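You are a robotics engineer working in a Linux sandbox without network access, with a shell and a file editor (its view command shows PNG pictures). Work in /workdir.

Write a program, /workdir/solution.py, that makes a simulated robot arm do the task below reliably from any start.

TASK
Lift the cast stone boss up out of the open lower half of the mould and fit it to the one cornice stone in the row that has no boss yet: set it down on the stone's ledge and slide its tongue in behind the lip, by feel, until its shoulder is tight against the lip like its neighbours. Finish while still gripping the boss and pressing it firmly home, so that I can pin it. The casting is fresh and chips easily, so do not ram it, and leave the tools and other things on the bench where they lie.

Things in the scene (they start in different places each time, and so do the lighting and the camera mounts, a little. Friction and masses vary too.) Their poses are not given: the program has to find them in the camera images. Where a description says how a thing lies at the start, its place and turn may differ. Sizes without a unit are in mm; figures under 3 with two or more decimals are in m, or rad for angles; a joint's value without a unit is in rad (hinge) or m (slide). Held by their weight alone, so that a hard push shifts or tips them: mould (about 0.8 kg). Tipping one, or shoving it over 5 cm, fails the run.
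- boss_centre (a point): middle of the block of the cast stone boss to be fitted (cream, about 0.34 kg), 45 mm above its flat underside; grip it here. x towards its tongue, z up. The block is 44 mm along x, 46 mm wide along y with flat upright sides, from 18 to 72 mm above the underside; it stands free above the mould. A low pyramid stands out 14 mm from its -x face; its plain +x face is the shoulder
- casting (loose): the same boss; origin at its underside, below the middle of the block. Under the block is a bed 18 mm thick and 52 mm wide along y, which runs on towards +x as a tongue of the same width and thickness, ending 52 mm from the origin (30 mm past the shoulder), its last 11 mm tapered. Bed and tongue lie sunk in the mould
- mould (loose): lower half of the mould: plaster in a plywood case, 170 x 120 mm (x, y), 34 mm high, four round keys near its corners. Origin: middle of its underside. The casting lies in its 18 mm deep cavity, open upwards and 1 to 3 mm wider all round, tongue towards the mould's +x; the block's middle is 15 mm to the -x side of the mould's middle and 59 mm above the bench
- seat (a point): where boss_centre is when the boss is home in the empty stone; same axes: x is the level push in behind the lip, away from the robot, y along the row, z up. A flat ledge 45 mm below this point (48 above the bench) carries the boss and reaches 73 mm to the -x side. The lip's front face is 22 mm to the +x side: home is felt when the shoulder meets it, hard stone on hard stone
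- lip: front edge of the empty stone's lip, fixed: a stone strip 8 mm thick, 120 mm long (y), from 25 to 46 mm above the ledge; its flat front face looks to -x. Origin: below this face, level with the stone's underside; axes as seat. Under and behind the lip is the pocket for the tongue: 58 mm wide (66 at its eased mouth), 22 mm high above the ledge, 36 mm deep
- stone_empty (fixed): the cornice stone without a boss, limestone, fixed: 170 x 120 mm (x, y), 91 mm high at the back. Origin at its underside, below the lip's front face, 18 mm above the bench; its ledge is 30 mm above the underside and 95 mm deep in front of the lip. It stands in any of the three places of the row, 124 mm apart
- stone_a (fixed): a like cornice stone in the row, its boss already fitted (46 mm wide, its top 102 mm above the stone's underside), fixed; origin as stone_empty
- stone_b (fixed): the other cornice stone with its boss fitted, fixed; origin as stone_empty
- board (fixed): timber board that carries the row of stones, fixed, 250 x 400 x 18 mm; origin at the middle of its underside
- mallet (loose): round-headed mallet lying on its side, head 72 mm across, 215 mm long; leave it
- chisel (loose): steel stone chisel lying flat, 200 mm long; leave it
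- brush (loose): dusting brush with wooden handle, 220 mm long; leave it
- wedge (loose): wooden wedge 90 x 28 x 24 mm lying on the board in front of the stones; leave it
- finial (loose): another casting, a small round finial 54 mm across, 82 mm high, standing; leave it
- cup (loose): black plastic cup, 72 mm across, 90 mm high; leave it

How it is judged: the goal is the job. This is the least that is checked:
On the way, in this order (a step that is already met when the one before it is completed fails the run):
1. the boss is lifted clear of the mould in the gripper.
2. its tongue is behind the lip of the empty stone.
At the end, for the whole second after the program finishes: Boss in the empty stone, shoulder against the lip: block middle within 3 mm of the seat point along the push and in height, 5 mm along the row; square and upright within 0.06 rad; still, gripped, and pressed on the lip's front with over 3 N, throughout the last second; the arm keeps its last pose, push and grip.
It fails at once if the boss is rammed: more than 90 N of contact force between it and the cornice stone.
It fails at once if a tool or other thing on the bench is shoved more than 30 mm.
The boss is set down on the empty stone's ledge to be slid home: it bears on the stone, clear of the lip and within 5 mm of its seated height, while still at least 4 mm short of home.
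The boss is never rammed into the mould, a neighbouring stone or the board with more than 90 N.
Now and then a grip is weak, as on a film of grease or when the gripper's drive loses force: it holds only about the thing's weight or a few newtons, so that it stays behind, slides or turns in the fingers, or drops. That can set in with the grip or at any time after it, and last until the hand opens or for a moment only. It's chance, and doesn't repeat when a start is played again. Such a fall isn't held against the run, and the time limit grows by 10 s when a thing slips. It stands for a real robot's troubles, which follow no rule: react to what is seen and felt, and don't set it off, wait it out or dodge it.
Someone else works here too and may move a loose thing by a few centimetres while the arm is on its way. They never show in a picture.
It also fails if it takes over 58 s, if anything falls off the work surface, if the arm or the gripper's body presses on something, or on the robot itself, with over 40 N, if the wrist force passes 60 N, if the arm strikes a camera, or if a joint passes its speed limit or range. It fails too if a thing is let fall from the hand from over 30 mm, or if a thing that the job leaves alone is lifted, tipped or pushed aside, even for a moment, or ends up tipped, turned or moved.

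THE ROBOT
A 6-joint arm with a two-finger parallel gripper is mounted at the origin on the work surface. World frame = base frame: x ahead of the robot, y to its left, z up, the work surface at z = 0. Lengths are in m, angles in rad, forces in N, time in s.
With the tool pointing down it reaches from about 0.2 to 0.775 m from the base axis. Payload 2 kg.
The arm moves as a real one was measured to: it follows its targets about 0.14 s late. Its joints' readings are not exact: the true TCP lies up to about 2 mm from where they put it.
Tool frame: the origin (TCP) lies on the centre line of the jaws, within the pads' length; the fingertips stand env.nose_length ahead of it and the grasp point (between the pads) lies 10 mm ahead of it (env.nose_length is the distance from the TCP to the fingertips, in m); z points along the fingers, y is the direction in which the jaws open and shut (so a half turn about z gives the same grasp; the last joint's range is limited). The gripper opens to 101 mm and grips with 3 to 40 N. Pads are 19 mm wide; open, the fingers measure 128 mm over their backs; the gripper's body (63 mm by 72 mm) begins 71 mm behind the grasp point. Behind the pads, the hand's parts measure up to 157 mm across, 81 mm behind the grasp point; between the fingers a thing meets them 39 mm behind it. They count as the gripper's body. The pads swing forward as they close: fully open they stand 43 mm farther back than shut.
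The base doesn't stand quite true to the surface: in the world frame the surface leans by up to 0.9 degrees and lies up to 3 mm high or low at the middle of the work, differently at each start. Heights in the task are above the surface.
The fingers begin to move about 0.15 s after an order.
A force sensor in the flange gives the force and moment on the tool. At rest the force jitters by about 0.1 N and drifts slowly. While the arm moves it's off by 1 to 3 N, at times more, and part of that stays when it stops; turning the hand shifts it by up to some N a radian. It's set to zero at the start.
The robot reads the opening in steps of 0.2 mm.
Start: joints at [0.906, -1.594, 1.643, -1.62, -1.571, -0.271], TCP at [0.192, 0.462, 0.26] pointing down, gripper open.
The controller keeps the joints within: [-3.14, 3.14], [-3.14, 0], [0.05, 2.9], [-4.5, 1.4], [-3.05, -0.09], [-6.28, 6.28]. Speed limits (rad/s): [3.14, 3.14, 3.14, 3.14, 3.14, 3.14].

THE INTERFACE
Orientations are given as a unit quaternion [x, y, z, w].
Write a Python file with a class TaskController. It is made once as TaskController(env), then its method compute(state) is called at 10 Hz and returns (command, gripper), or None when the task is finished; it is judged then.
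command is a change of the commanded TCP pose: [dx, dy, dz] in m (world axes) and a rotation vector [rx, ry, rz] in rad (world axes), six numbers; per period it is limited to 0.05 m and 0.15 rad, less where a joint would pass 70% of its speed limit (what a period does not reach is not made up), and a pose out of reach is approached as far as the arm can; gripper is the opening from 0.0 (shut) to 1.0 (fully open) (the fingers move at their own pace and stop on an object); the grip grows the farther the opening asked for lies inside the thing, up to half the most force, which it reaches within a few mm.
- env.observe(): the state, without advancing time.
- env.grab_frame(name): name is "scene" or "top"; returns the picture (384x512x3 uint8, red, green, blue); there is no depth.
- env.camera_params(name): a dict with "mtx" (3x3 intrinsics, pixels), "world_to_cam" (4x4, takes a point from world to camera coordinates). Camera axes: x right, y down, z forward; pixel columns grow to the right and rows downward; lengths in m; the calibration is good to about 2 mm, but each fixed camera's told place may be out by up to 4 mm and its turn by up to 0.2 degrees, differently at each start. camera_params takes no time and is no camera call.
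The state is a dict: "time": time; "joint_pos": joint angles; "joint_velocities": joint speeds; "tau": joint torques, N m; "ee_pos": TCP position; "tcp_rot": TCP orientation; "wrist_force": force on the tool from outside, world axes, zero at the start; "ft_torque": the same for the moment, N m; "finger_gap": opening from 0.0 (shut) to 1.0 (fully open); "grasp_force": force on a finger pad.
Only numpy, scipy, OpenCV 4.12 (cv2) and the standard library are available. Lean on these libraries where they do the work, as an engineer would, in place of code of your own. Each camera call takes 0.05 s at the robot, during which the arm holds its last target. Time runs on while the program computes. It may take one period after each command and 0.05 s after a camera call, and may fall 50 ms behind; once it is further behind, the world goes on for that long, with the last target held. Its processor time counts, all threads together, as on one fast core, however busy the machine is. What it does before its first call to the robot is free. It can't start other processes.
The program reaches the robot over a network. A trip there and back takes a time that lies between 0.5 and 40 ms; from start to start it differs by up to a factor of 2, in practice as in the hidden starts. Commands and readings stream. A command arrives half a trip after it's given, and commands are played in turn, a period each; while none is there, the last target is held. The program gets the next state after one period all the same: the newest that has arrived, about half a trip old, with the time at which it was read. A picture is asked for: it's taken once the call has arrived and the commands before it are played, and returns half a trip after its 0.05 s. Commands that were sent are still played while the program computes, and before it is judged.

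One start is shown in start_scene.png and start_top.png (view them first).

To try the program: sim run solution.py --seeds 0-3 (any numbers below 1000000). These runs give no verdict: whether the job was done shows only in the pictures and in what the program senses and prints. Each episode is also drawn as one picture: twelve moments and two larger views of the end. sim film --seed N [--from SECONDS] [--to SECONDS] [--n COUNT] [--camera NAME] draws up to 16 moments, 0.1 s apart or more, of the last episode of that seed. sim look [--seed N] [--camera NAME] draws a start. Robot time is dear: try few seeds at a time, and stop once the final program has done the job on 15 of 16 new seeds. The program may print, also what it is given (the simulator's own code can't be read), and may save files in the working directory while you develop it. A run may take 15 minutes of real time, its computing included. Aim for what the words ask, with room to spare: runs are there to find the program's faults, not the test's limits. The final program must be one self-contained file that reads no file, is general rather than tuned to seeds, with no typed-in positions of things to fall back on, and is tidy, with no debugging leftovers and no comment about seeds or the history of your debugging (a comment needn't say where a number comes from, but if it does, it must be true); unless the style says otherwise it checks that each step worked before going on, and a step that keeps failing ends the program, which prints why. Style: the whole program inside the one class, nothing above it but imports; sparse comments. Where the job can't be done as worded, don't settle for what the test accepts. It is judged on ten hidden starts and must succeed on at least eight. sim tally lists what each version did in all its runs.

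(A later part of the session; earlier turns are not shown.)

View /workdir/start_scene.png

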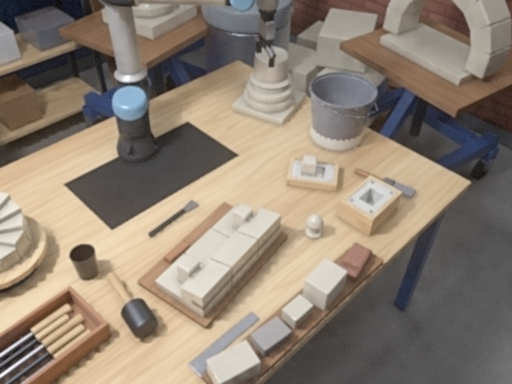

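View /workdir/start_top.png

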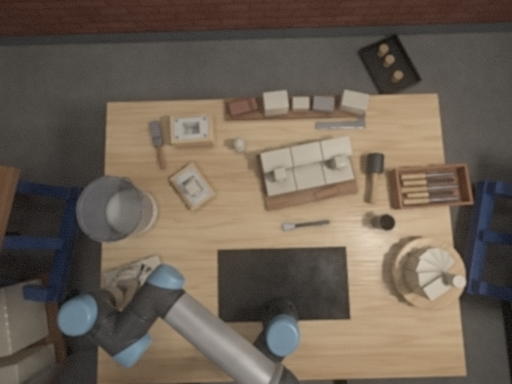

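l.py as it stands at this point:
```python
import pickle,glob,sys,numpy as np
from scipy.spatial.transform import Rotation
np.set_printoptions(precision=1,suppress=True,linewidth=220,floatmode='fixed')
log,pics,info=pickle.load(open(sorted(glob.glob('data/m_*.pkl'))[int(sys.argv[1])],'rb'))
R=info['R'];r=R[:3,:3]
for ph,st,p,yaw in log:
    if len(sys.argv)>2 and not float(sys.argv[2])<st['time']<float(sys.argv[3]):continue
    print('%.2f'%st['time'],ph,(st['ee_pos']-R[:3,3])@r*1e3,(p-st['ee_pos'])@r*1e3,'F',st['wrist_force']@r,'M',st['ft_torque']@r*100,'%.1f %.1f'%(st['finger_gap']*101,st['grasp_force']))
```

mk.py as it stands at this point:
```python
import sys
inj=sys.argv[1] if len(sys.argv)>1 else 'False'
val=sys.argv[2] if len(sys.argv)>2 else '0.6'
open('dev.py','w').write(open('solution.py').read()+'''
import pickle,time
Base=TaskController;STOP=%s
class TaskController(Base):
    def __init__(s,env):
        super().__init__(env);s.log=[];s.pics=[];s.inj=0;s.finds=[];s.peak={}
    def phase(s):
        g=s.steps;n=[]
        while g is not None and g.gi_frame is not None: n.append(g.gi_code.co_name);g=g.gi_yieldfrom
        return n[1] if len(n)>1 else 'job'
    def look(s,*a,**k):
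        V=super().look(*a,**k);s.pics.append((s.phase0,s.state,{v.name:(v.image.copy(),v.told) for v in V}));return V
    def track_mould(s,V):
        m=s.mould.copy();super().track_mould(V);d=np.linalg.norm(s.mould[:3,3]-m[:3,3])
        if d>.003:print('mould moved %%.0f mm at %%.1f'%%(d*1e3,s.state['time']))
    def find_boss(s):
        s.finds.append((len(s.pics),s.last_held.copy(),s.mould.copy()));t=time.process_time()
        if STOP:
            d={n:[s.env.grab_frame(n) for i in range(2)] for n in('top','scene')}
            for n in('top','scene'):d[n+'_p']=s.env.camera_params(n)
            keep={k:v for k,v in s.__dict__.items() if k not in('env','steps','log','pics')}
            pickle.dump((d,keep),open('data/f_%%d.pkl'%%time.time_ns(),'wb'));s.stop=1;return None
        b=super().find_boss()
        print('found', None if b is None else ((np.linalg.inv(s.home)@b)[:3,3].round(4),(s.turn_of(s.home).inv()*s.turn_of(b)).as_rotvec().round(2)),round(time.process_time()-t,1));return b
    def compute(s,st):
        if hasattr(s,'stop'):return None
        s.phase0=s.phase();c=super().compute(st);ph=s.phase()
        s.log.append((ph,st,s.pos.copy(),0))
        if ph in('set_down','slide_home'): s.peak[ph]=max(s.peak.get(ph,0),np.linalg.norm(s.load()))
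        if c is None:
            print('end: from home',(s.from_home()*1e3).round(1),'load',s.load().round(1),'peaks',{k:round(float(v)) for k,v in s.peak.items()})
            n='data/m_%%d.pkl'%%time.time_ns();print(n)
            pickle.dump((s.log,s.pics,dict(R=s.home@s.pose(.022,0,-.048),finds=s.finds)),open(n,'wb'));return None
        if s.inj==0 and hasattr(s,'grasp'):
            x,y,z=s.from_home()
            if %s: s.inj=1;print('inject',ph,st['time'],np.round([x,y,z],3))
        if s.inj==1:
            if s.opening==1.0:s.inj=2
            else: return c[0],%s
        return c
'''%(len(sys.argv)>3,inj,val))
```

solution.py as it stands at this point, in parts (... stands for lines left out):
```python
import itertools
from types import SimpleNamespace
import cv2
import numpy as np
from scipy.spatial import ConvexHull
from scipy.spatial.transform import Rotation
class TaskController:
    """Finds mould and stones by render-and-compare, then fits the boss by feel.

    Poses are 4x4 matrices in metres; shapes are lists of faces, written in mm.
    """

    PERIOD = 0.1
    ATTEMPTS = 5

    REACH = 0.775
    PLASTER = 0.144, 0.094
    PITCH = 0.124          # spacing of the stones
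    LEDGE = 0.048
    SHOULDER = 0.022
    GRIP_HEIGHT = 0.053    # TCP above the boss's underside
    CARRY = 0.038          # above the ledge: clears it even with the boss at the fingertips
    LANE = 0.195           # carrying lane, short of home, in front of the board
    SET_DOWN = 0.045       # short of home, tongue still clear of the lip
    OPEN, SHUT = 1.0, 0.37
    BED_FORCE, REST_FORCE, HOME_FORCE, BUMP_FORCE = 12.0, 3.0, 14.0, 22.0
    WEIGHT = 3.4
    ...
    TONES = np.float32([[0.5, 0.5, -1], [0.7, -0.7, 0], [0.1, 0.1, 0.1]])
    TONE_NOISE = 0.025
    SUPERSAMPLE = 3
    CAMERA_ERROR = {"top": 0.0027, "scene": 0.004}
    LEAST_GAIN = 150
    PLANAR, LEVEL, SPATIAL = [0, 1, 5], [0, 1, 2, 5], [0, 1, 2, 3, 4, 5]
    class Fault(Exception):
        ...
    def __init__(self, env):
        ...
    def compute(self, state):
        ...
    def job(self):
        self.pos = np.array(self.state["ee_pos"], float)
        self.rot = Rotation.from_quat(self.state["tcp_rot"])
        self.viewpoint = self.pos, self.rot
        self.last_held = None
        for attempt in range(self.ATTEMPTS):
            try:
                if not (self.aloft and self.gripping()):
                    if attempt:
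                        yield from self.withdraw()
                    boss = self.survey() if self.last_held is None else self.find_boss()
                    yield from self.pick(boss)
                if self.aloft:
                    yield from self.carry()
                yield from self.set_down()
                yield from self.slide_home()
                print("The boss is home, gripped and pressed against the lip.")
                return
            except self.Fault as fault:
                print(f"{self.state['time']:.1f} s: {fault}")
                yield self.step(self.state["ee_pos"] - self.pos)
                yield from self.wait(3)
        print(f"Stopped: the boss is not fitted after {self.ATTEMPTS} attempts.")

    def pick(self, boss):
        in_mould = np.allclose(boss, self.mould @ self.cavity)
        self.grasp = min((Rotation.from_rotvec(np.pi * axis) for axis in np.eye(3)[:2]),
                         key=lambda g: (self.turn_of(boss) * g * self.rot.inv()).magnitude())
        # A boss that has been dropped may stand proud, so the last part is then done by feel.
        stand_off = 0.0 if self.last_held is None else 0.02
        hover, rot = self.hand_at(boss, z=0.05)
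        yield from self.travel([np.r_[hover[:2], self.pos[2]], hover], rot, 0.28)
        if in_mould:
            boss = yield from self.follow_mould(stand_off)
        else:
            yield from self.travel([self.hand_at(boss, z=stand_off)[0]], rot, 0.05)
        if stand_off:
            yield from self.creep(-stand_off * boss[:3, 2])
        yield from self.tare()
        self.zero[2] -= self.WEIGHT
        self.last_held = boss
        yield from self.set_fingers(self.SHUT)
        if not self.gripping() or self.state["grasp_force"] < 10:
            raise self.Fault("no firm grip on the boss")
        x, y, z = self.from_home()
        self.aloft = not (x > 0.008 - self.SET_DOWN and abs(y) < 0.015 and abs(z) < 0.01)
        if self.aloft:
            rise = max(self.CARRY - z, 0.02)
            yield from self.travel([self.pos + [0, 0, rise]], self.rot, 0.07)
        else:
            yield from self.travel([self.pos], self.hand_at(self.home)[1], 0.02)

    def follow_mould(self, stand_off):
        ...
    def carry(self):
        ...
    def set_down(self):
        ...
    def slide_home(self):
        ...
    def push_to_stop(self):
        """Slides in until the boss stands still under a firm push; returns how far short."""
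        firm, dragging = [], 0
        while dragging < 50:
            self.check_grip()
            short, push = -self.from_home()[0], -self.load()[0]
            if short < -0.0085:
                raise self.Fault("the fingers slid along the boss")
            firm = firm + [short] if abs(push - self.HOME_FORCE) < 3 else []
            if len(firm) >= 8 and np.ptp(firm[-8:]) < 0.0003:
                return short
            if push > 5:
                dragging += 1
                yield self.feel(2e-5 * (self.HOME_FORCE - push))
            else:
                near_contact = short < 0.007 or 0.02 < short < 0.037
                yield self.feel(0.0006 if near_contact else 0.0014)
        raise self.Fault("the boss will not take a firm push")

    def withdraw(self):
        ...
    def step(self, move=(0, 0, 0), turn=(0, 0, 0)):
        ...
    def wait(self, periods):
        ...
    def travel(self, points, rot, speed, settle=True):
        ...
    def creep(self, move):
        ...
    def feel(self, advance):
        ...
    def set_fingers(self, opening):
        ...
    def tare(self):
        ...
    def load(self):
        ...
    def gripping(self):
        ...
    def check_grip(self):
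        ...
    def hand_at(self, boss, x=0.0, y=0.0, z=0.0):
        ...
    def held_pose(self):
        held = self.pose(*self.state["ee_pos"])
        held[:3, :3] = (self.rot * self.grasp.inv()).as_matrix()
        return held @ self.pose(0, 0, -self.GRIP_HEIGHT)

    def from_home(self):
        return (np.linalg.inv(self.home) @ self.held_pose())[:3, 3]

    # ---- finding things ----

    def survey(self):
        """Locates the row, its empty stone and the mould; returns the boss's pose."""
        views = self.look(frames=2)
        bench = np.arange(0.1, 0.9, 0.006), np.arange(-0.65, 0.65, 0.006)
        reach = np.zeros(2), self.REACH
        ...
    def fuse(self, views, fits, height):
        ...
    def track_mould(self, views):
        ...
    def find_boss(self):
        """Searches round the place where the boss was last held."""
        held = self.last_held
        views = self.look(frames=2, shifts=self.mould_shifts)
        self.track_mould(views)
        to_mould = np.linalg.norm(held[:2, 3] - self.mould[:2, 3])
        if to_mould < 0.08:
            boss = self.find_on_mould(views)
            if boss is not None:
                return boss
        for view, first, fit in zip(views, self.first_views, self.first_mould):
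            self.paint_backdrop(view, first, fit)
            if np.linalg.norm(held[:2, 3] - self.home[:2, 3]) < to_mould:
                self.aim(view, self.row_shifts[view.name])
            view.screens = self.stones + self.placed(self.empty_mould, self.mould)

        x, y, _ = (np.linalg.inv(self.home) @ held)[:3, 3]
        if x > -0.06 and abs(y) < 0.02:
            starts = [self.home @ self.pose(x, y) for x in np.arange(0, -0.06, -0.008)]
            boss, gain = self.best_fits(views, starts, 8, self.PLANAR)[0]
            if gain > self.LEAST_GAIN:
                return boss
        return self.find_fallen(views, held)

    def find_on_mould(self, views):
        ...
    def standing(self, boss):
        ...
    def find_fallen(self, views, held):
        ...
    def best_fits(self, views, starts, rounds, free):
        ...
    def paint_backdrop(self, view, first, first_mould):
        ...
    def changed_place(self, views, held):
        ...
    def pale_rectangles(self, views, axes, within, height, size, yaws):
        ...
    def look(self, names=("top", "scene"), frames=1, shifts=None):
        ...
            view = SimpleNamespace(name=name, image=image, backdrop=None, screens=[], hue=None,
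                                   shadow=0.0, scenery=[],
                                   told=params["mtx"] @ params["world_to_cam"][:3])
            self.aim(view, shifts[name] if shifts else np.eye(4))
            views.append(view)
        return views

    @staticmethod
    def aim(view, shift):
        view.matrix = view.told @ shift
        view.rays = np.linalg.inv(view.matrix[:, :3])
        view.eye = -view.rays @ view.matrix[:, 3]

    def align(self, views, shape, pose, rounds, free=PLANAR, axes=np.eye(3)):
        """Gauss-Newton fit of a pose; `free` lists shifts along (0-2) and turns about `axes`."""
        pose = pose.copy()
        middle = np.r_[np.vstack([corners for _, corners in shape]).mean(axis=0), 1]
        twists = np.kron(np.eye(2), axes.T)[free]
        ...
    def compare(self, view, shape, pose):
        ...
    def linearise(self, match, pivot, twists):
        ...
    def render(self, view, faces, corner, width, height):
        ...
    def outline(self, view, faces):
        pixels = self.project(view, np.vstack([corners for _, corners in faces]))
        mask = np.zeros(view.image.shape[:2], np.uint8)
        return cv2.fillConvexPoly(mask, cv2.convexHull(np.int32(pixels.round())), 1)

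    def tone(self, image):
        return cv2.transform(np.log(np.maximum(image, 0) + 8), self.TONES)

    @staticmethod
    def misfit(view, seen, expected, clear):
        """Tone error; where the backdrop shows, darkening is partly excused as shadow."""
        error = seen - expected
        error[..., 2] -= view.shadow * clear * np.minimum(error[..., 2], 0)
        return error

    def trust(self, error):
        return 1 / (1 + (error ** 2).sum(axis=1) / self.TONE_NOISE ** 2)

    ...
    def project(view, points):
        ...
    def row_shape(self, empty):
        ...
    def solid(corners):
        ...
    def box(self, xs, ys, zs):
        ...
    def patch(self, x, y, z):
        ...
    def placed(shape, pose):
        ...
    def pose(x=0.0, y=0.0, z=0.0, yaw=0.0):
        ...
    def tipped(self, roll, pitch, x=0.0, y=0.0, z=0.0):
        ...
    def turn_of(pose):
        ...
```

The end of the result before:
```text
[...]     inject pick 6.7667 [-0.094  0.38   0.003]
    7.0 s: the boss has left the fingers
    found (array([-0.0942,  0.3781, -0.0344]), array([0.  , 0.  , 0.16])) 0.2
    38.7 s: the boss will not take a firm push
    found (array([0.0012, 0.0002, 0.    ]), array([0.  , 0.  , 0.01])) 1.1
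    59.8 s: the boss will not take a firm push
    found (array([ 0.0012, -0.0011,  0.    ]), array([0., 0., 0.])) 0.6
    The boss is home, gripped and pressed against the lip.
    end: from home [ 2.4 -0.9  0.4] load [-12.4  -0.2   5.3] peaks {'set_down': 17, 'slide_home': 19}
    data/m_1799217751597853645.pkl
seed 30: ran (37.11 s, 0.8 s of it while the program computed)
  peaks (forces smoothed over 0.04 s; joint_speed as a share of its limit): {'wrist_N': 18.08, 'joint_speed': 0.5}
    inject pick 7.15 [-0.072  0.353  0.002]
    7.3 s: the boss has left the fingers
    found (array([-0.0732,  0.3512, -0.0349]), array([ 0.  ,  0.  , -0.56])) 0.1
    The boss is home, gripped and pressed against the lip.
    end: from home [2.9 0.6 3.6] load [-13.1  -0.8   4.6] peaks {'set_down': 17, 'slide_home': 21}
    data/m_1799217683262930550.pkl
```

```bash
cd /workdir; python3 l.py -1 32 39 | cut -c1-130 | awk 'NR%2==0'; echo;  python3 l.py -1 50 60 | cut -c1-130| awk 'NR%2==0'
```

```text
32.11 slide_home [-28.8   0.8 106.8] [2.4 0.1 0.0] F [ 1.2 -8.5  0.8] M [  0.9  19.6 -17.3] 45.7 24.5
32.31 slide_home [-26.7   0.8 106.8] [1.5 0.0 0.0] F [ 1.4 -9.0  0.7] M [  1.4  19.5 -17.6] 45.7 24.5
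32.51 slide_home [-25.4   0.9 106.8] [1.4 0.1 0.0] F [ 1.3 -8.9  0.7] M [  1.8  18.6 -17.7] 45.7 24.6
32.71 slide_home [-24.2   0.9 106.8] [1.4 0.0 0.0] F [ 1.4 -9.5  0.4] M [  3.0  19.0 -19.1] 45.7 24.6
32.91 slide_home [-23.0   0.9 106.8] [1.4 0.0 0.0] F [ 1.5 -9.0  0.9] M [  2.3  17.9 -18.0] 45.7 24.6
33.11 slide_home [-21.8   0.9 106.8] [1.4 0.0 0.0] F [ 0.7 -9.0  0.5] M [  2.0  16.8 -17.7] 45.7 24.5
33.31 slide_home [-20.6   1.0 106.8] [1.4 0.0 0.0] F [ 1.0 -9.4  0.1] M [  2.2  18.2 -19.6] 45.7 24.5
33.51 slide_home [-19.4   1.0 106.8] [1.4 0.0 0.0] F [ 1.4 -9.5  0.1] M [  2.6  19.4 -19.7] 45.7 24.5
33.71 slide_home [-18.7   1.0 106.7] [1.5 0.0 0.2] F [-6.6 -8.3  4.3] M [  1.7 259.0 -25.2] 45.7 25.0
33.91 slide_home [-18.2   1.0 106.6] [1.1 0.1 0.4] F [-7.2 -9.0  3.4] M [-15.3 273.6 -25.7] 45.7 24.9
34.11 slide_home [-18.0   1.0 106.6] [1.2 0.1 0.4] F [-7.5 -9.3  2.4] M [-24.1 286.4 -25.1] 45.7 24.8
34.31 slide_home [-17.8   1.1 106.6] [1.2 0.1 0.5] F [-7.8 -9.8  1.4] M [-30.4 280.6 -24.9] 45.7 24.7
34.51 slide_home [-17.7   1.1 106.6] [1.2 0.1 0.5] F [-8.2 -9.9  0.8] M [-32.5 283.6 -24.6] 45.7 24.7
34.71 slide_home [-17.5   1.1 106.6] [1.2 0.1 0.5] F [-8.4 -9.6  0.6] M [-31.2 288.5 -24.9] 45.7 24.7
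34.91 slide_home [-17.3   1.1 106.6] [1.2 0.1 0.5] F [-8.0 -9.9  0.5] M [-31.4 288.6 -24.9] 45.7 24.6
35.11 slide_home [-17.1   1.1 106.6] [1.2 0.0 0.5] F [ -8.4 -10.0   0.7] M [-30.1 292.4 -25.3] 45.7 24.6
35.31 slide_home [-17.0   1.0 106.6] [1.2 0.0 0.5] F [ -7.9 -10.1   0.3] M [-27.8 286.2 -25.6] 45.7 24.6
35.51 slide_home [-16.8   1.0 106.6] [1.3 0.0 0.6] F [-8.0 -9.6  0.4] M [-26.6 284.0 -24.5] 45.7 24.6
35.71 slide_home [-16.6   1.0 106.6] [1.3 0.0 0.6] F [-7.9 -9.9  0.6] M [-26.3 288.2 -24.8] 45.7 24.6
35.91 slide_home [-16.4   1.0 106.6] [1.3 0.0 0.6] F [ -7.6 -10.2   0.2] M [-26.3 286.1 -25.8] 45.7 24.6
36.11 slide_home [-16.2   1.0 106.6] [1.3 0.0 0.6] F [-8.2 -9.6  0.0] M [-24.2 291.2 -25.2] 45.7 24.6
36.31 slide_home [-16.0   1.0 106.6] [1.3 0.0 0.6] F [-7.8 -9.8 -0.4] M [-21.8 283.5 -25.7] 45.7 24.6
36.51 slide_home [-15.8   1.0 106.5] [1.3 0.0 0.6] F [-8.4 -9.9  0.1] M [-21.3 291.0 -25.8] 45.7 24.6
36.71 slide_home [-15.7   1.0 106.5] [1.3 0.0 0.6] F [-7.6 -9.5  0.6] M [-20.3 283.0 -25.5] 45.7 24.6
36.91 slide_home [-15.5   1.0 106.5] [1.3 0.0 0.6] F [ -7.9 -10.0   1.2] M [-20.3 284.5 -25.8] 45.7 24.6
37.11 slide_home [-15.3   1.0 106.5] [ 1.3 -0.0  0.6] F [ -7.4 -10.2   0.9] M [-21.1 284.6 -25.6] 45.7 24.6
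37.31 slide_home [-15.1   1.0 106.6] [1.3 0.0 0.6] F [-7.7 -9.6  1.1] M [-19.7 281.8 -25.5] 45.7 24.6
37.51 slide_home [-14.9   1.0 106.6] [1.3 0.0 0.6] F [-7.4 -9.6  1.4] M [-19.2 279.0 -25.8] 45.7 24.5
37.71 slide_home [-14.7   1.0 106.6] [ 1.3 -0.0  0.6] F [ -7.8 -10.0   0.9] M [-19.8 279.7 -24.9] 45.7 24.5
37.91 slide_home [-14.5   1.0 106.6] [1.3 0.0 0.6] F [-7.9 -9.6  0.8] M [-19.3 290.6 -25.5] 45.7 24.5
38.11 slide_home [-14.3   1.0 106.6] [1.3 0.0 0.7] F [-7.3 -9.6  0.7] M [-20.2 281.5 -25.8] 45.7 24.5
38.31 slide_home [-14.1   1.0 106.6] [1.3 0.0 0.7] F [-7.7 -9.8  0.6] M [-20.7 284.7 -25.3] 45.7 24.5
38.51 slide_home [-13.9   1.0 106.6] [1.3 0.0 0.7] F [-7.7 -9.7  0.8] M [-21.4 288.7 -25.9] 45.7 24.5
38.71 job [-13.7   1.0 106.6] [0.0 0.0 0.0] F [-7.2 -9.7  0.5] M [-21.8 278.6 -24.8] 45.7 24.5
38.91 wait [-13.8   0.9 106.5] [0.1 0.1 0.1] F [ -1.4 -10.4   1.3] M [-17.8  94.5 -24.3] 45.7 24.5

50.18 pick [-20.8   0.2 116.3] [-0.0  0.0 -2.8] F [ 1.4 -9.6  0.6] M [  8.6   0.8 -17.5] 101.0 0.0
50.38 pick [-20.8   0.2 113.8] [-0.0  0.0 -2.8] F [ 1.2 -9.2  0.3] M [  7.6   0.6 -15.7] 101.0 0.0
50.58 pick [-20.8   0.2 111.3] [-0.0  0.0 -2.8] F [  1.3 -10.0   0.9] M [  9.0   0.4 -17.2] 101.0 0.0
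50.78 pick [-20.8   0.2 108.8] [-0.0  0.0 -2.8] F [ 1.7 -9.2  0.1] M [  8.6   0.4 -16.5] 101.0 0.0
50.98 pick [-20.8   0.2 106.3] [-0.0  0.0 -2.8] F [ 1.4 -9.1  0.6] M [  8.5   0.8 -17.0] 101.0 0.0
51.18 pick [-20.8   0.2 103.8] [ 0.0  0.0 -2.8] F [ 2.0 -9.3  0.2] M [  8.6   1.3 -16.4] 101.0 0.0
51.38 pick [-20.8   0.2 101.5] [ 0.0 -0.0 -0.5] F [ 2.4 -8.3  0.8] M [  7.4   0.5 -17.1] 101.0 0.0
51.58 pick [-20.8   0.2 101.0] [ 0.0 -0.0 -0.0] F [ 2.4 -8.2  0.4] M [  8.0   1.5 -14.7] 101.0 0.0
51.78 pick [-20.8   0.2 101.0] [ 0.0 -0.0 -0.0] F [ 2.3 -8.4  0.5] M [  7.5   2.2 -15.6] 101.0 0.0
51.98 pick [-20.8   0.2 101.0] [-0.0  0.0 -0.0] F [ 2.4 -8.2  0.4] M [  7.8   1.5 -15.5] 98.3 0.0
52.18 pick [-20.8   0.2 101.0] [ 0.0 -0.0  0.0] F [ 2.5 -8.5  0.2] M [  7.8   0.0 -15.4] 78.7 0.0
52.38 pick [-20.8   0.2 101.0] [-0.0 -0.1 -0.0] F [ 2.4 -1.4  3.4] M [182.7   4.8 -14.8] 47.3 1.5
52.58 pick [-20.6   0.2 101.2] [-0.2  0.0 -0.2] F [ 2.5 -8.2  3.8] M [ 12.0  -1.5 -15.6] 45.7 21.0
52.78 pick [-20.6   0.1 101.2] [-0.2  0.0 -0.2] F [ 2.2 -8.2  3.5] M [ 10.6  -6.7 -14.6] 45.7 21.0
52.98 pick [-20.6   0.1 101.2] [-0.2  0.0 -0.2] F [ 2.5 -8.1  3.3] M [  5.7 -15.0 -13.2] 45.7 21.0
53.18 pick [-20.6   0.1 101.2] [-0.2  0.0 -0.2] F [ 2.2 -8.1  3.1] M [  4.9 -17.8 -12.5] 45.7 21.0
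53.38 set_down [-20.6   0.1 101.2] [-0.2  0.0 -0.5] F [ 2.1 -8.2  2.9] M [  4.0 -18.3 -13.2] 45.7 20.9
53.58 set_down [-20.5   0.1 101.2] [-0.2  0.0 -1.1] F [-0.1 -7.6  8.4] M [ 17.3  64.2 -18.1] 45.7 21.7
53.78 set_down [-20.4   0.1 101.1] [-0.4  0.0 -0.7] F [  1.4 -11.3   6.9] M [-121.4    9.6  -16.5] 45.7 18.9
53.98 set_down [-20.3  -0.0 100.9] [-0.4  0.1 -0.4] F [ 2.2 -9.0  6.6] M [-16.3  -9.0 -14.4] 45.7 18.6
54.18 set_down [-20.4  -0.0 100.9] [-0.4  0.1 -0.3] F [ 3.2 -9.2  4.6] M [-16.0 -48.0 -12.3] 45.7 18.4
54.38 set_down [-20.4  -0.0 100.9] [-0.4  0.1 -0.2] F [ 2.9 -9.0  3.7] M [ -9.1 -43.0 -13.2] 45.7 18.6
54.58 slide_home [-20.4  -0.0 101.0] [ 0.9  0.0 -0.2] F [ 2.3 -8.9  3.4] M [ -4.0  -6.5 -15.6] 45.7 18.7
54.78 slide_home [-19.9   0.0 100.9] [ 1.1  0.0 -0.0] F [-2.9 -7.9  5.8] M [  6.1 152.9 -21.6] 45.7 19.0
54.98 slide_home [-19.4   0.0 100.8] [0.9 0.0 0.2] F [-4.9 -8.3  3.8] M [ -4.0 190.5 -22.9] 45.7 18.8
55.18 slide_home [-19.2  -0.0 100.8] [ 0.9 -0.0  0.3] F [-5.1 -8.8  2.9] M [ -7.8 201.7 -23.5] 45.7 18.8
55.38 slide_home [-19.0  -0.0 100.8] [ 1.0 -0.0  0.4] F [-5.1 -9.0  2.2] M [ -9.3 209.3 -23.3] 45.7 19.0
55.58 slide_home [-18.8  -0.0 100.8] [ 1.0 -0.0  0.4] F [-5.5 -9.0  1.7] M [ -9.0 214.0 -23.8] 45.7 19.1
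55.78 slide_home [-18.6  -0.0 100.8] [ 1.1 -0.0  0.4] F [-5.5 -8.6  1.2] M [ -7.8 216.7 -23.2] 45.7 19.2
55.98 slide_home [-18.3  -0.0 100.8] [ 1.1 -0.0  0.5] F [-5.6 -8.5  0.8] M [ -6.6 218.7 -22.9] 45.7 19.3
56.18 slide_home [-18.1  -0.0 100.8] [ 1.1 -0.0  0.5] F [-5.4 -8.0  0.6] M [ -4.6 220.6 -22.9] 45.7 19.3
56.38 slide_home [-17.9  -0.0 100.8] [ 1.1 -0.0  0.5] F [-5.7 -8.2  0.3] M [ -6.2 222.0 -23.1] 45.7 19.3
56.58 slide_home [-17.6  -0.0 100.8] [ 1.1 -0.0  0.5] F [-5.6 -8.2  0.2] M [ -9.2 222.6 -23.2] 45.7 19.4
56.78 slide_home [-17.4  -0.0 100.8] [ 1.1 -0.0  0.5] F [-6.0 -8.6 -0.1] M [ -8.4 221.4 -23.9] 45.7 19.4
56.98 slide_home [-17.1  -0.0 100.8] [ 1.1 -0.0  0.5] F [-5.6 -8.2  0.5] M [ -8.6 221.1 -22.5] 45.7 19.4
57.18 slide_home [-16.9  -0.0 100.8] [ 1.1 -0.0  0.5] F [-5.5 -7.8  0.1] M [ -8.1 223.1 -21.6] 45.7 19.4
57.38 slide_home [-16.7  -0.0 100.8] [ 1.1 -0.0  0.5] F [-5.5 -8.1  0.3] M [ -9.3 221.6 -22.3] 45.7 19.4
57.58 slide_home [-16.4  -0.0 100.8] [ 1.1 -0.0  0.5] F [-6.0 -9.1  0.0] M [-10.1 222.6 -23.6] 45.7 19.4
57.78 slide_home [-16.2  -0.0 100.8] [ 1.1 -0.0  0.5] F [-5.8 -9.2 -0.4] M [ -6.6 223.4 -23.7] 45.7 19.4
57.98 slide_home [-15.9  -0.1 100.8] [ 1.1 -0.1  0.4] F [-5.8 -9.1 -0.5] M [ -1.3 224.0 -25.3] 45.7 19.4
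58.18 slide_home [-15.7  -0.1 100.8] [ 1.1 -0.1  0.4] F [-5.2 -9.1 -0.4] M [  4.3 223.0 -25.6] 45.7 19.4
58.38 slide_home [-15.4  -0.1 100.8] [ 1.1 -0.1  0.4] F [-5.6 -8.8 -0.5] M [  9.6 223.7 -24.8] 45.7 19.4
58.58 slide_home [-15.2  -0.1 100.8] [ 1.1 -0.1  0.4] F [-5.6 -8.5 -0.2] M [ 12.6 225.0 -24.2] 45.7 19.4
58.78 slide_home [-14.9  -0.1 100.8] [ 1.1 -0.1  0.4] F [-5.1 -8.1 -0.8] M [ 14.7 225.0 -24.0] 45.7 19.4
58.98 slide_home [-14.7  -0.1 100.8] [ 1.1 -0.1  0.4] F [-4.8 -8.7 -0.4] M [ 15.2 226.6 -24.9] 45.7 19.4
59.18 slide_home [-14.4  -0.1 100.8] [ 1.1 -0.1  0.4] F [-5.3 -8.9 -0.0] M [ 18.2 225.5 -26.2] 45.7 19.4
59.38 slide_home [-14.2  -0.1 100.7] [ 1.1 -0.2  0.4] F [-5.5 -8.9  0.0] M [ 20.7 223.0 -25.5] 45.7 19.4
59.58 slide_home [-13.9  -0.1 100.7] [ 1.1 -0.2  0.4] F [-5.6 -8.5  0.5] M [ 25.4 223.3 -25.1] 45.7 19.4
59.78 job [-13.7  -0.1 100.7] [0.0 0.0 0.0] F [-5.7 -8.0  0.2] M [ 24.7 223.6 -24.4] 45.7 19.4
59.98 wait [-13.7  -0.1 100.7] [ 0.1 -0.0  0.1] F [-0.3 -8.6  0.5] M [  8.3  73.8 -22.2] 45.7 19.4
```

```bash
cd /workdir; python3 - <<'E'
s=open('solution.py').read()
def rep(a,b):
    global s
    assert s.count(a)==1,a
    s=s.replace(a,b)
rep('''                if not (self.aloft and self.gripping()):
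                    if attempt:
''','''                # After a slip, first grip afresh on the spot; if that fails too, look again.
                regrip = attempt > 0 and self.gripping() and not self.aloft and not regrip
                if regrip:
                    yield from self.regrip()
                elif not (self.aloft and self.gripping()):
                    if attempt:
''')
rep("        self.last_held = None\n","        self.last_held, regrip = None, False\n")
rep("ATTEMPTS = 5","ATTEMPTS = 6")
rep('''            yield from self.creep(-stand_off * boss[:3, 2])
''','''            yield from self.creep(-stand_off * boss[:3, 2])
        yield from self.take(boss)

    def regrip(self):
        boss = self.last_held
        x, y, _ = (np.linalg.inv(self.home) @ boss)[:3, 3]
        if self.over_ledge(x, y):
            boss = self.home @ self.pose(min(x, 0), y)
        yield from self.set_fingers(self.OPEN)
        yield from self.travel([self.hand_at(boss)[0]], self.rot, 0.03)
        yield from self.take(boss)

    def take(self, boss):
        """Closes on the boss and lifts it, unless it already stands on the right ledge."""
''')
rep('''        self.aloft = not (x > 0.008 - self.SET_DOWN and abs(y) < 0.015 and abs(z) < 0.01)
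''','''        self.aloft = not self.over_ledge(x, y)
''')
rep("if x > -0.06 and abs(y) < 0.02:","if self.over_ledge(x, y):")
rep('''    # ---- finding things''','''    @staticmethod
    def over_ledge(x, y):
        return x > -0.06 and abs(y) < 0.015

    # ---- finding things''')
rep('''        firm, dragging = [], 0
        while dragging < 50:''','''        firm, resisted = [], 0
        while resisted < 35:''')
rep("dragging += 1","resisted += 1")
open('solution.py','w').write(s)
E
sed -n 14,200p solution.py
python3 mk.py; sed -i "s/^        s.phase0=s.phase();/        if s.phase()=='slide_home' and s.from_home()[0]>-.02 and not hasattr(s,'z1'):\n            s.z1=1;s.HOME_FORCE=60\n        if s.phase()=='regrip':s.HOME_FORCE=14\n&/" dev.py; sed -i 's/s.HOME_FORCE=60/s.HOME_FORCE=14;s.home=s.home@s.pose(-0.009);s.z2=1/; s/if s.phase()==.regrip.:s.HOME_FORCE=14/if s.phase()=="wait" and getattr(s,"z2",0):s.z2=0;s.home=s.home@s.pose(0.009)/' dev.py; sim run dev.py --seeds 34 | grep -v drawn
```

```text
    """

    PERIOD = 0.1
    ATTEMPTS = 6

    REACH = 0.775
    PLASTER = 0.144, 0.094
    PITCH = 0.124          # spacing of the stones
    LEDGE = 0.048
    SHOULDER = 0.022
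    GRIP_HEIGHT = 0.053    # TCP above the boss's underside
    CARRY = 0.038          # above the ledge: clears it even with the boss at the fingertips
    LANE = 0.195           # carrying lane, short of home, in front of the board
    SET_DOWN = 0.045       # short of home, tongue still clear of the lip
    OPEN, SHUT = 1.0, 0.37

    BED_FORCE, REST_FORCE, HOME_FORCE, BUMP_FORCE = 12.0, 3.0, 14.0, 22.0
    WEIGHT = 3.4

    # Log-colour axes: yellow-blue, red-green (both little changed by shadow), brightness.
    TONES = np.float32([[0.5, 0.5, -1], [0.7, -0.7, 0], [0.1, 0.1, 0.1]])
    TONE_NOISE = 0.025
    SUPERSAMPLE = 3
    CAMERA_ERROR = {"top": 0.0027, "scene": 0.004}
    LEAST_GAIN = 150
    PLANAR, LEVEL, SPATIAL = [0, 1, 5], [0, 1, 2, 5], [0, 1, 2, 3, 4, 5]

    class Fault(Exception):
        """A step did not work."""

    def __init__(self, env):
        cv2.setNumThreads(1)
        self.env = env
        pyramid = [(-22, y, z) for y in (-20, 20) for z in (22, 68)] + [(-36, 0, 45)]
        self.boss_shape = (self.box((-22, 22), (-23, 23), (18, 72)) + self.solid(pyramid)
                           + self.box((-22, 52), (-26, 26), (0, 18)))
        self.empty_mould = (self.box((-85, 85), (-60, 60), (0, 31.4))
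                            + self.patch(71, 46, 31.6) + self.patch(40, 29, 31.8))
        self.cavity = self.pose(-0.015, 0, 0.014)
        self.full_mould = self.empty_mould + self.placed(self.boss_shape, self.cavity)
        self.opening = self.OPEN
        self.aloft = False
        self.steps = self.job()

    def compute(self, state):
        self.state = state
        return next(self.steps, None)

    # ---- the job ----

    def job(self):
        self.pos = np.array(self.state["ee_pos"], float)
        self.rot = Rotation.from_quat(self.state["tcp_rot"])
        self.viewpoint = self.pos, self.rot
        self.last_held, regrip = None, False
        for attempt in range(self.ATTEMPTS):
            try:
                # After a slip, first grip afresh on the spot; if that fails too, look again.
                regrip = attempt > 0 and self.gripping() and not self.aloft and not regrip
                if regrip:
                    yield from self.regrip()
                elif not (self.aloft and self.gripping()):
                    if attempt:
                        yield from self.withdraw()
                    boss = self.survey() if self.last_held is None else self.find_boss()
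                    yield from self.pick(boss)
                if self.aloft:
                    yield from self.carry()
                yield from self.set_down()
                yield from self.slide_home()
                print("The boss is home, gripped and pressed against the lip.")
                return
            except self.Fault as fault:
                print(f"{self.state['time']:.1f} s: {fault}")
                yield self.step(self.state["ee_pos"] - self.pos)
                yield from self.wait(3)
        print(f"Stopped: the boss is not fitted after {self.ATTEMPTS} attempts.")

    def pick(self, boss):
        in_mould = np.allclose(boss, self.mould @ self.cavity)
        self.grasp = min((Rotation.from_rotvec(np.pi * axis) for axis in np.eye(3)[:2]),
                         key=lambda g: (self.turn_of(boss) * g * self.rot.inv()).magnitude())
        # A boss that has been dropped may stand proud, so the last part is then done by feel.
        stand_off = 0.0 if self.last_held is None else 0.02
        hover, rot = self.hand_at(boss, z=0.05)
        yield from self.travel([np.r_[hover[:2], self.pos[2]], hover], rot, 0.28)
        if in_mould:
            boss = yield from self.follow_mould(stand_off)
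        else:
            yield from self.travel([self.hand_at(boss, z=stand_off)[0]], rot, 0.05)
        if stand_off:
            yield from self.creep(-stand_off * boss[:3, 2])
        yield from self.take(boss)

    def regrip(self):
        boss = self.last_held
        x, y, _ = (np.linalg.inv(self.home) @ boss)[:3, 3]
        if self.over_ledge(x, y):
            boss = self.home @ self.pose(min(x, 0), y)
        yield from self.set_fingers(self.OPEN)
        yield from self.travel([self.hand_at(boss)[0]], self.rot, 0.03)
        yield from self.take(boss)

    def take(self, boss):
        """Closes on the boss and lifts it, unless it already stands on the right ledge."""
        yield from self.tare()
        self.zero[2] -= self.WEIGHT
        self.last_held = boss
        yield from self.set_fingers(self.SHUT)
        if not self.gripping() or self.state["grasp_force"] < 10:
            raise self.Fault("no firm grip on the boss")
        x, y, z = self.from_home()
        self.aloft = not self.over_ledge(x, y)
        if self.aloft:
            rise = max(self.CARRY - z, 0.02)
            yield from self.travel([self.pos + [0, 0, rise]], self.rot, 0.07)
        else:
            yield from self.travel([self.pos], self.hand_at(self.home)[1], 0.02)

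    def follow_mould(self, stand_off):
        """Brings the open hand round the block, looking again in case the mould was moved."""
        for _ in range(5):
            self.track_mould(self.look(["scene"], shifts=self.mould_shifts))
            boss = self.mould @ self.cavity
            pos, rot = self.hand_at(boss, z=stand_off)
            if np.linalg.norm(pos - self.pos) < 0.004:
                return boss
            above = max(self.pos[2], pos[2] + 0.025)
            path = [np.r_[self.pos[:2], above], np.r_[pos[:2], above], pos]
            yield from self.travel(path, rot, 0.07)
        raise self.Fault("the mould does not keep still")

    def carry(self):
        x, y, _ = self.from_home()
        along_row = y + self.slot * self.PITCH
        path = [(-self.SET_DOWN, 0)]
        if abs(y) > 0.03:
            entry = y - along_row + np.clip(along_row, -0.28, 0.28)
            path = [(min(x, -self.LANE), entry), (-self.LANE, np.clip(y, -0.04, 0.04)),
                    (0.05 - self.LANE, 0)] + path
        points = [self.hand_at(self.home, x, y, self.CARRY)[0] for x, y in path]
        yield from self.travel(points, self.hand_at(self.home)[1], 0.15)
        yield from self.tare()

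    def set_down(self):
        """Beds the boss flat on the ledge, which also proves the grip, then eases off."""
        while self.load()[2] < self.BED_FORCE:
            self.check_grip()
            height = self.from_home()[2]
            if height < -0.0065:
                self.aloft = False
                raise self.Fault("the fingers slid down the boss")
            rate = 0.0003 if self.load()[2] > 3 else 0.0006 if height < 0.009 else 0.0014
            yield self.step([0, 0, -rate])
        self.aloft = False
        for _ in range(8):
            yield self.feel(0)
        if self.from_home()[2] > 0.007:
            raise self.Fault("the boss has sagged in the fingers")

    def slide_home(self):
        for _ in range(3):
            short = yield from self.push_to_stop()
            if short < 0.006:
                return
            if short < 0.02:
                break
            # The twist about the vertical tells which corner of the tongue has caught.
            twist = self.state["ft_torque"][2] - self.zero_twist - 0.05 * self.load()[1]
            for move in ([-0.004, 0, 0], [0, -0.005 * np.sign(twist), 0]):
                yield from self.travel([self.pos + self.home[:3, :3] @ move], self.rot, 0.01)
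        raise self.Fault(f"the boss jams {1000 * short:.0f} mm short of home")

    def push_to_stop(self):
        """Slides in until the boss stands still under a firm push; returns how far short."""
        firm, resisted = [], 0
        while resisted < 35:
            self.check_grip()
            short, push = -self.from_home()[0], -self.load()[0]
            if short < -0.0085:
                raise self.Fault("the fingers slid along the boss")
            firm = firm + [short] if abs(push - self.HOME_FORCE) < 3 else []
            if len(firm) >= 8 and np.ptp(firm[-8:]) < 0.0003:
                return short
            if push > 5:
                resisted += 1
                yield self.feel(2e-5 * (self.HOME_FORCE - push))
seed 34: ran (31.66 s, 0.35 s of it while the program computed)
  peaks (forces smoothed over 0.04 s; joint_speed as a share of its limit): {'wrist_N': 15.19, 'joint_speed': 0.24}
  printed:
    23.5 s: the fingers slid along the boss
    The boss is home, gripped and pressed against the lip.
    end: from home [5.2 0.6 0.2] load [-13.2   0.1   5. ] peaks {'set_down': 18, 'slide_home': 18}
    data/m_1799217857779380256.pkl
1 run
```

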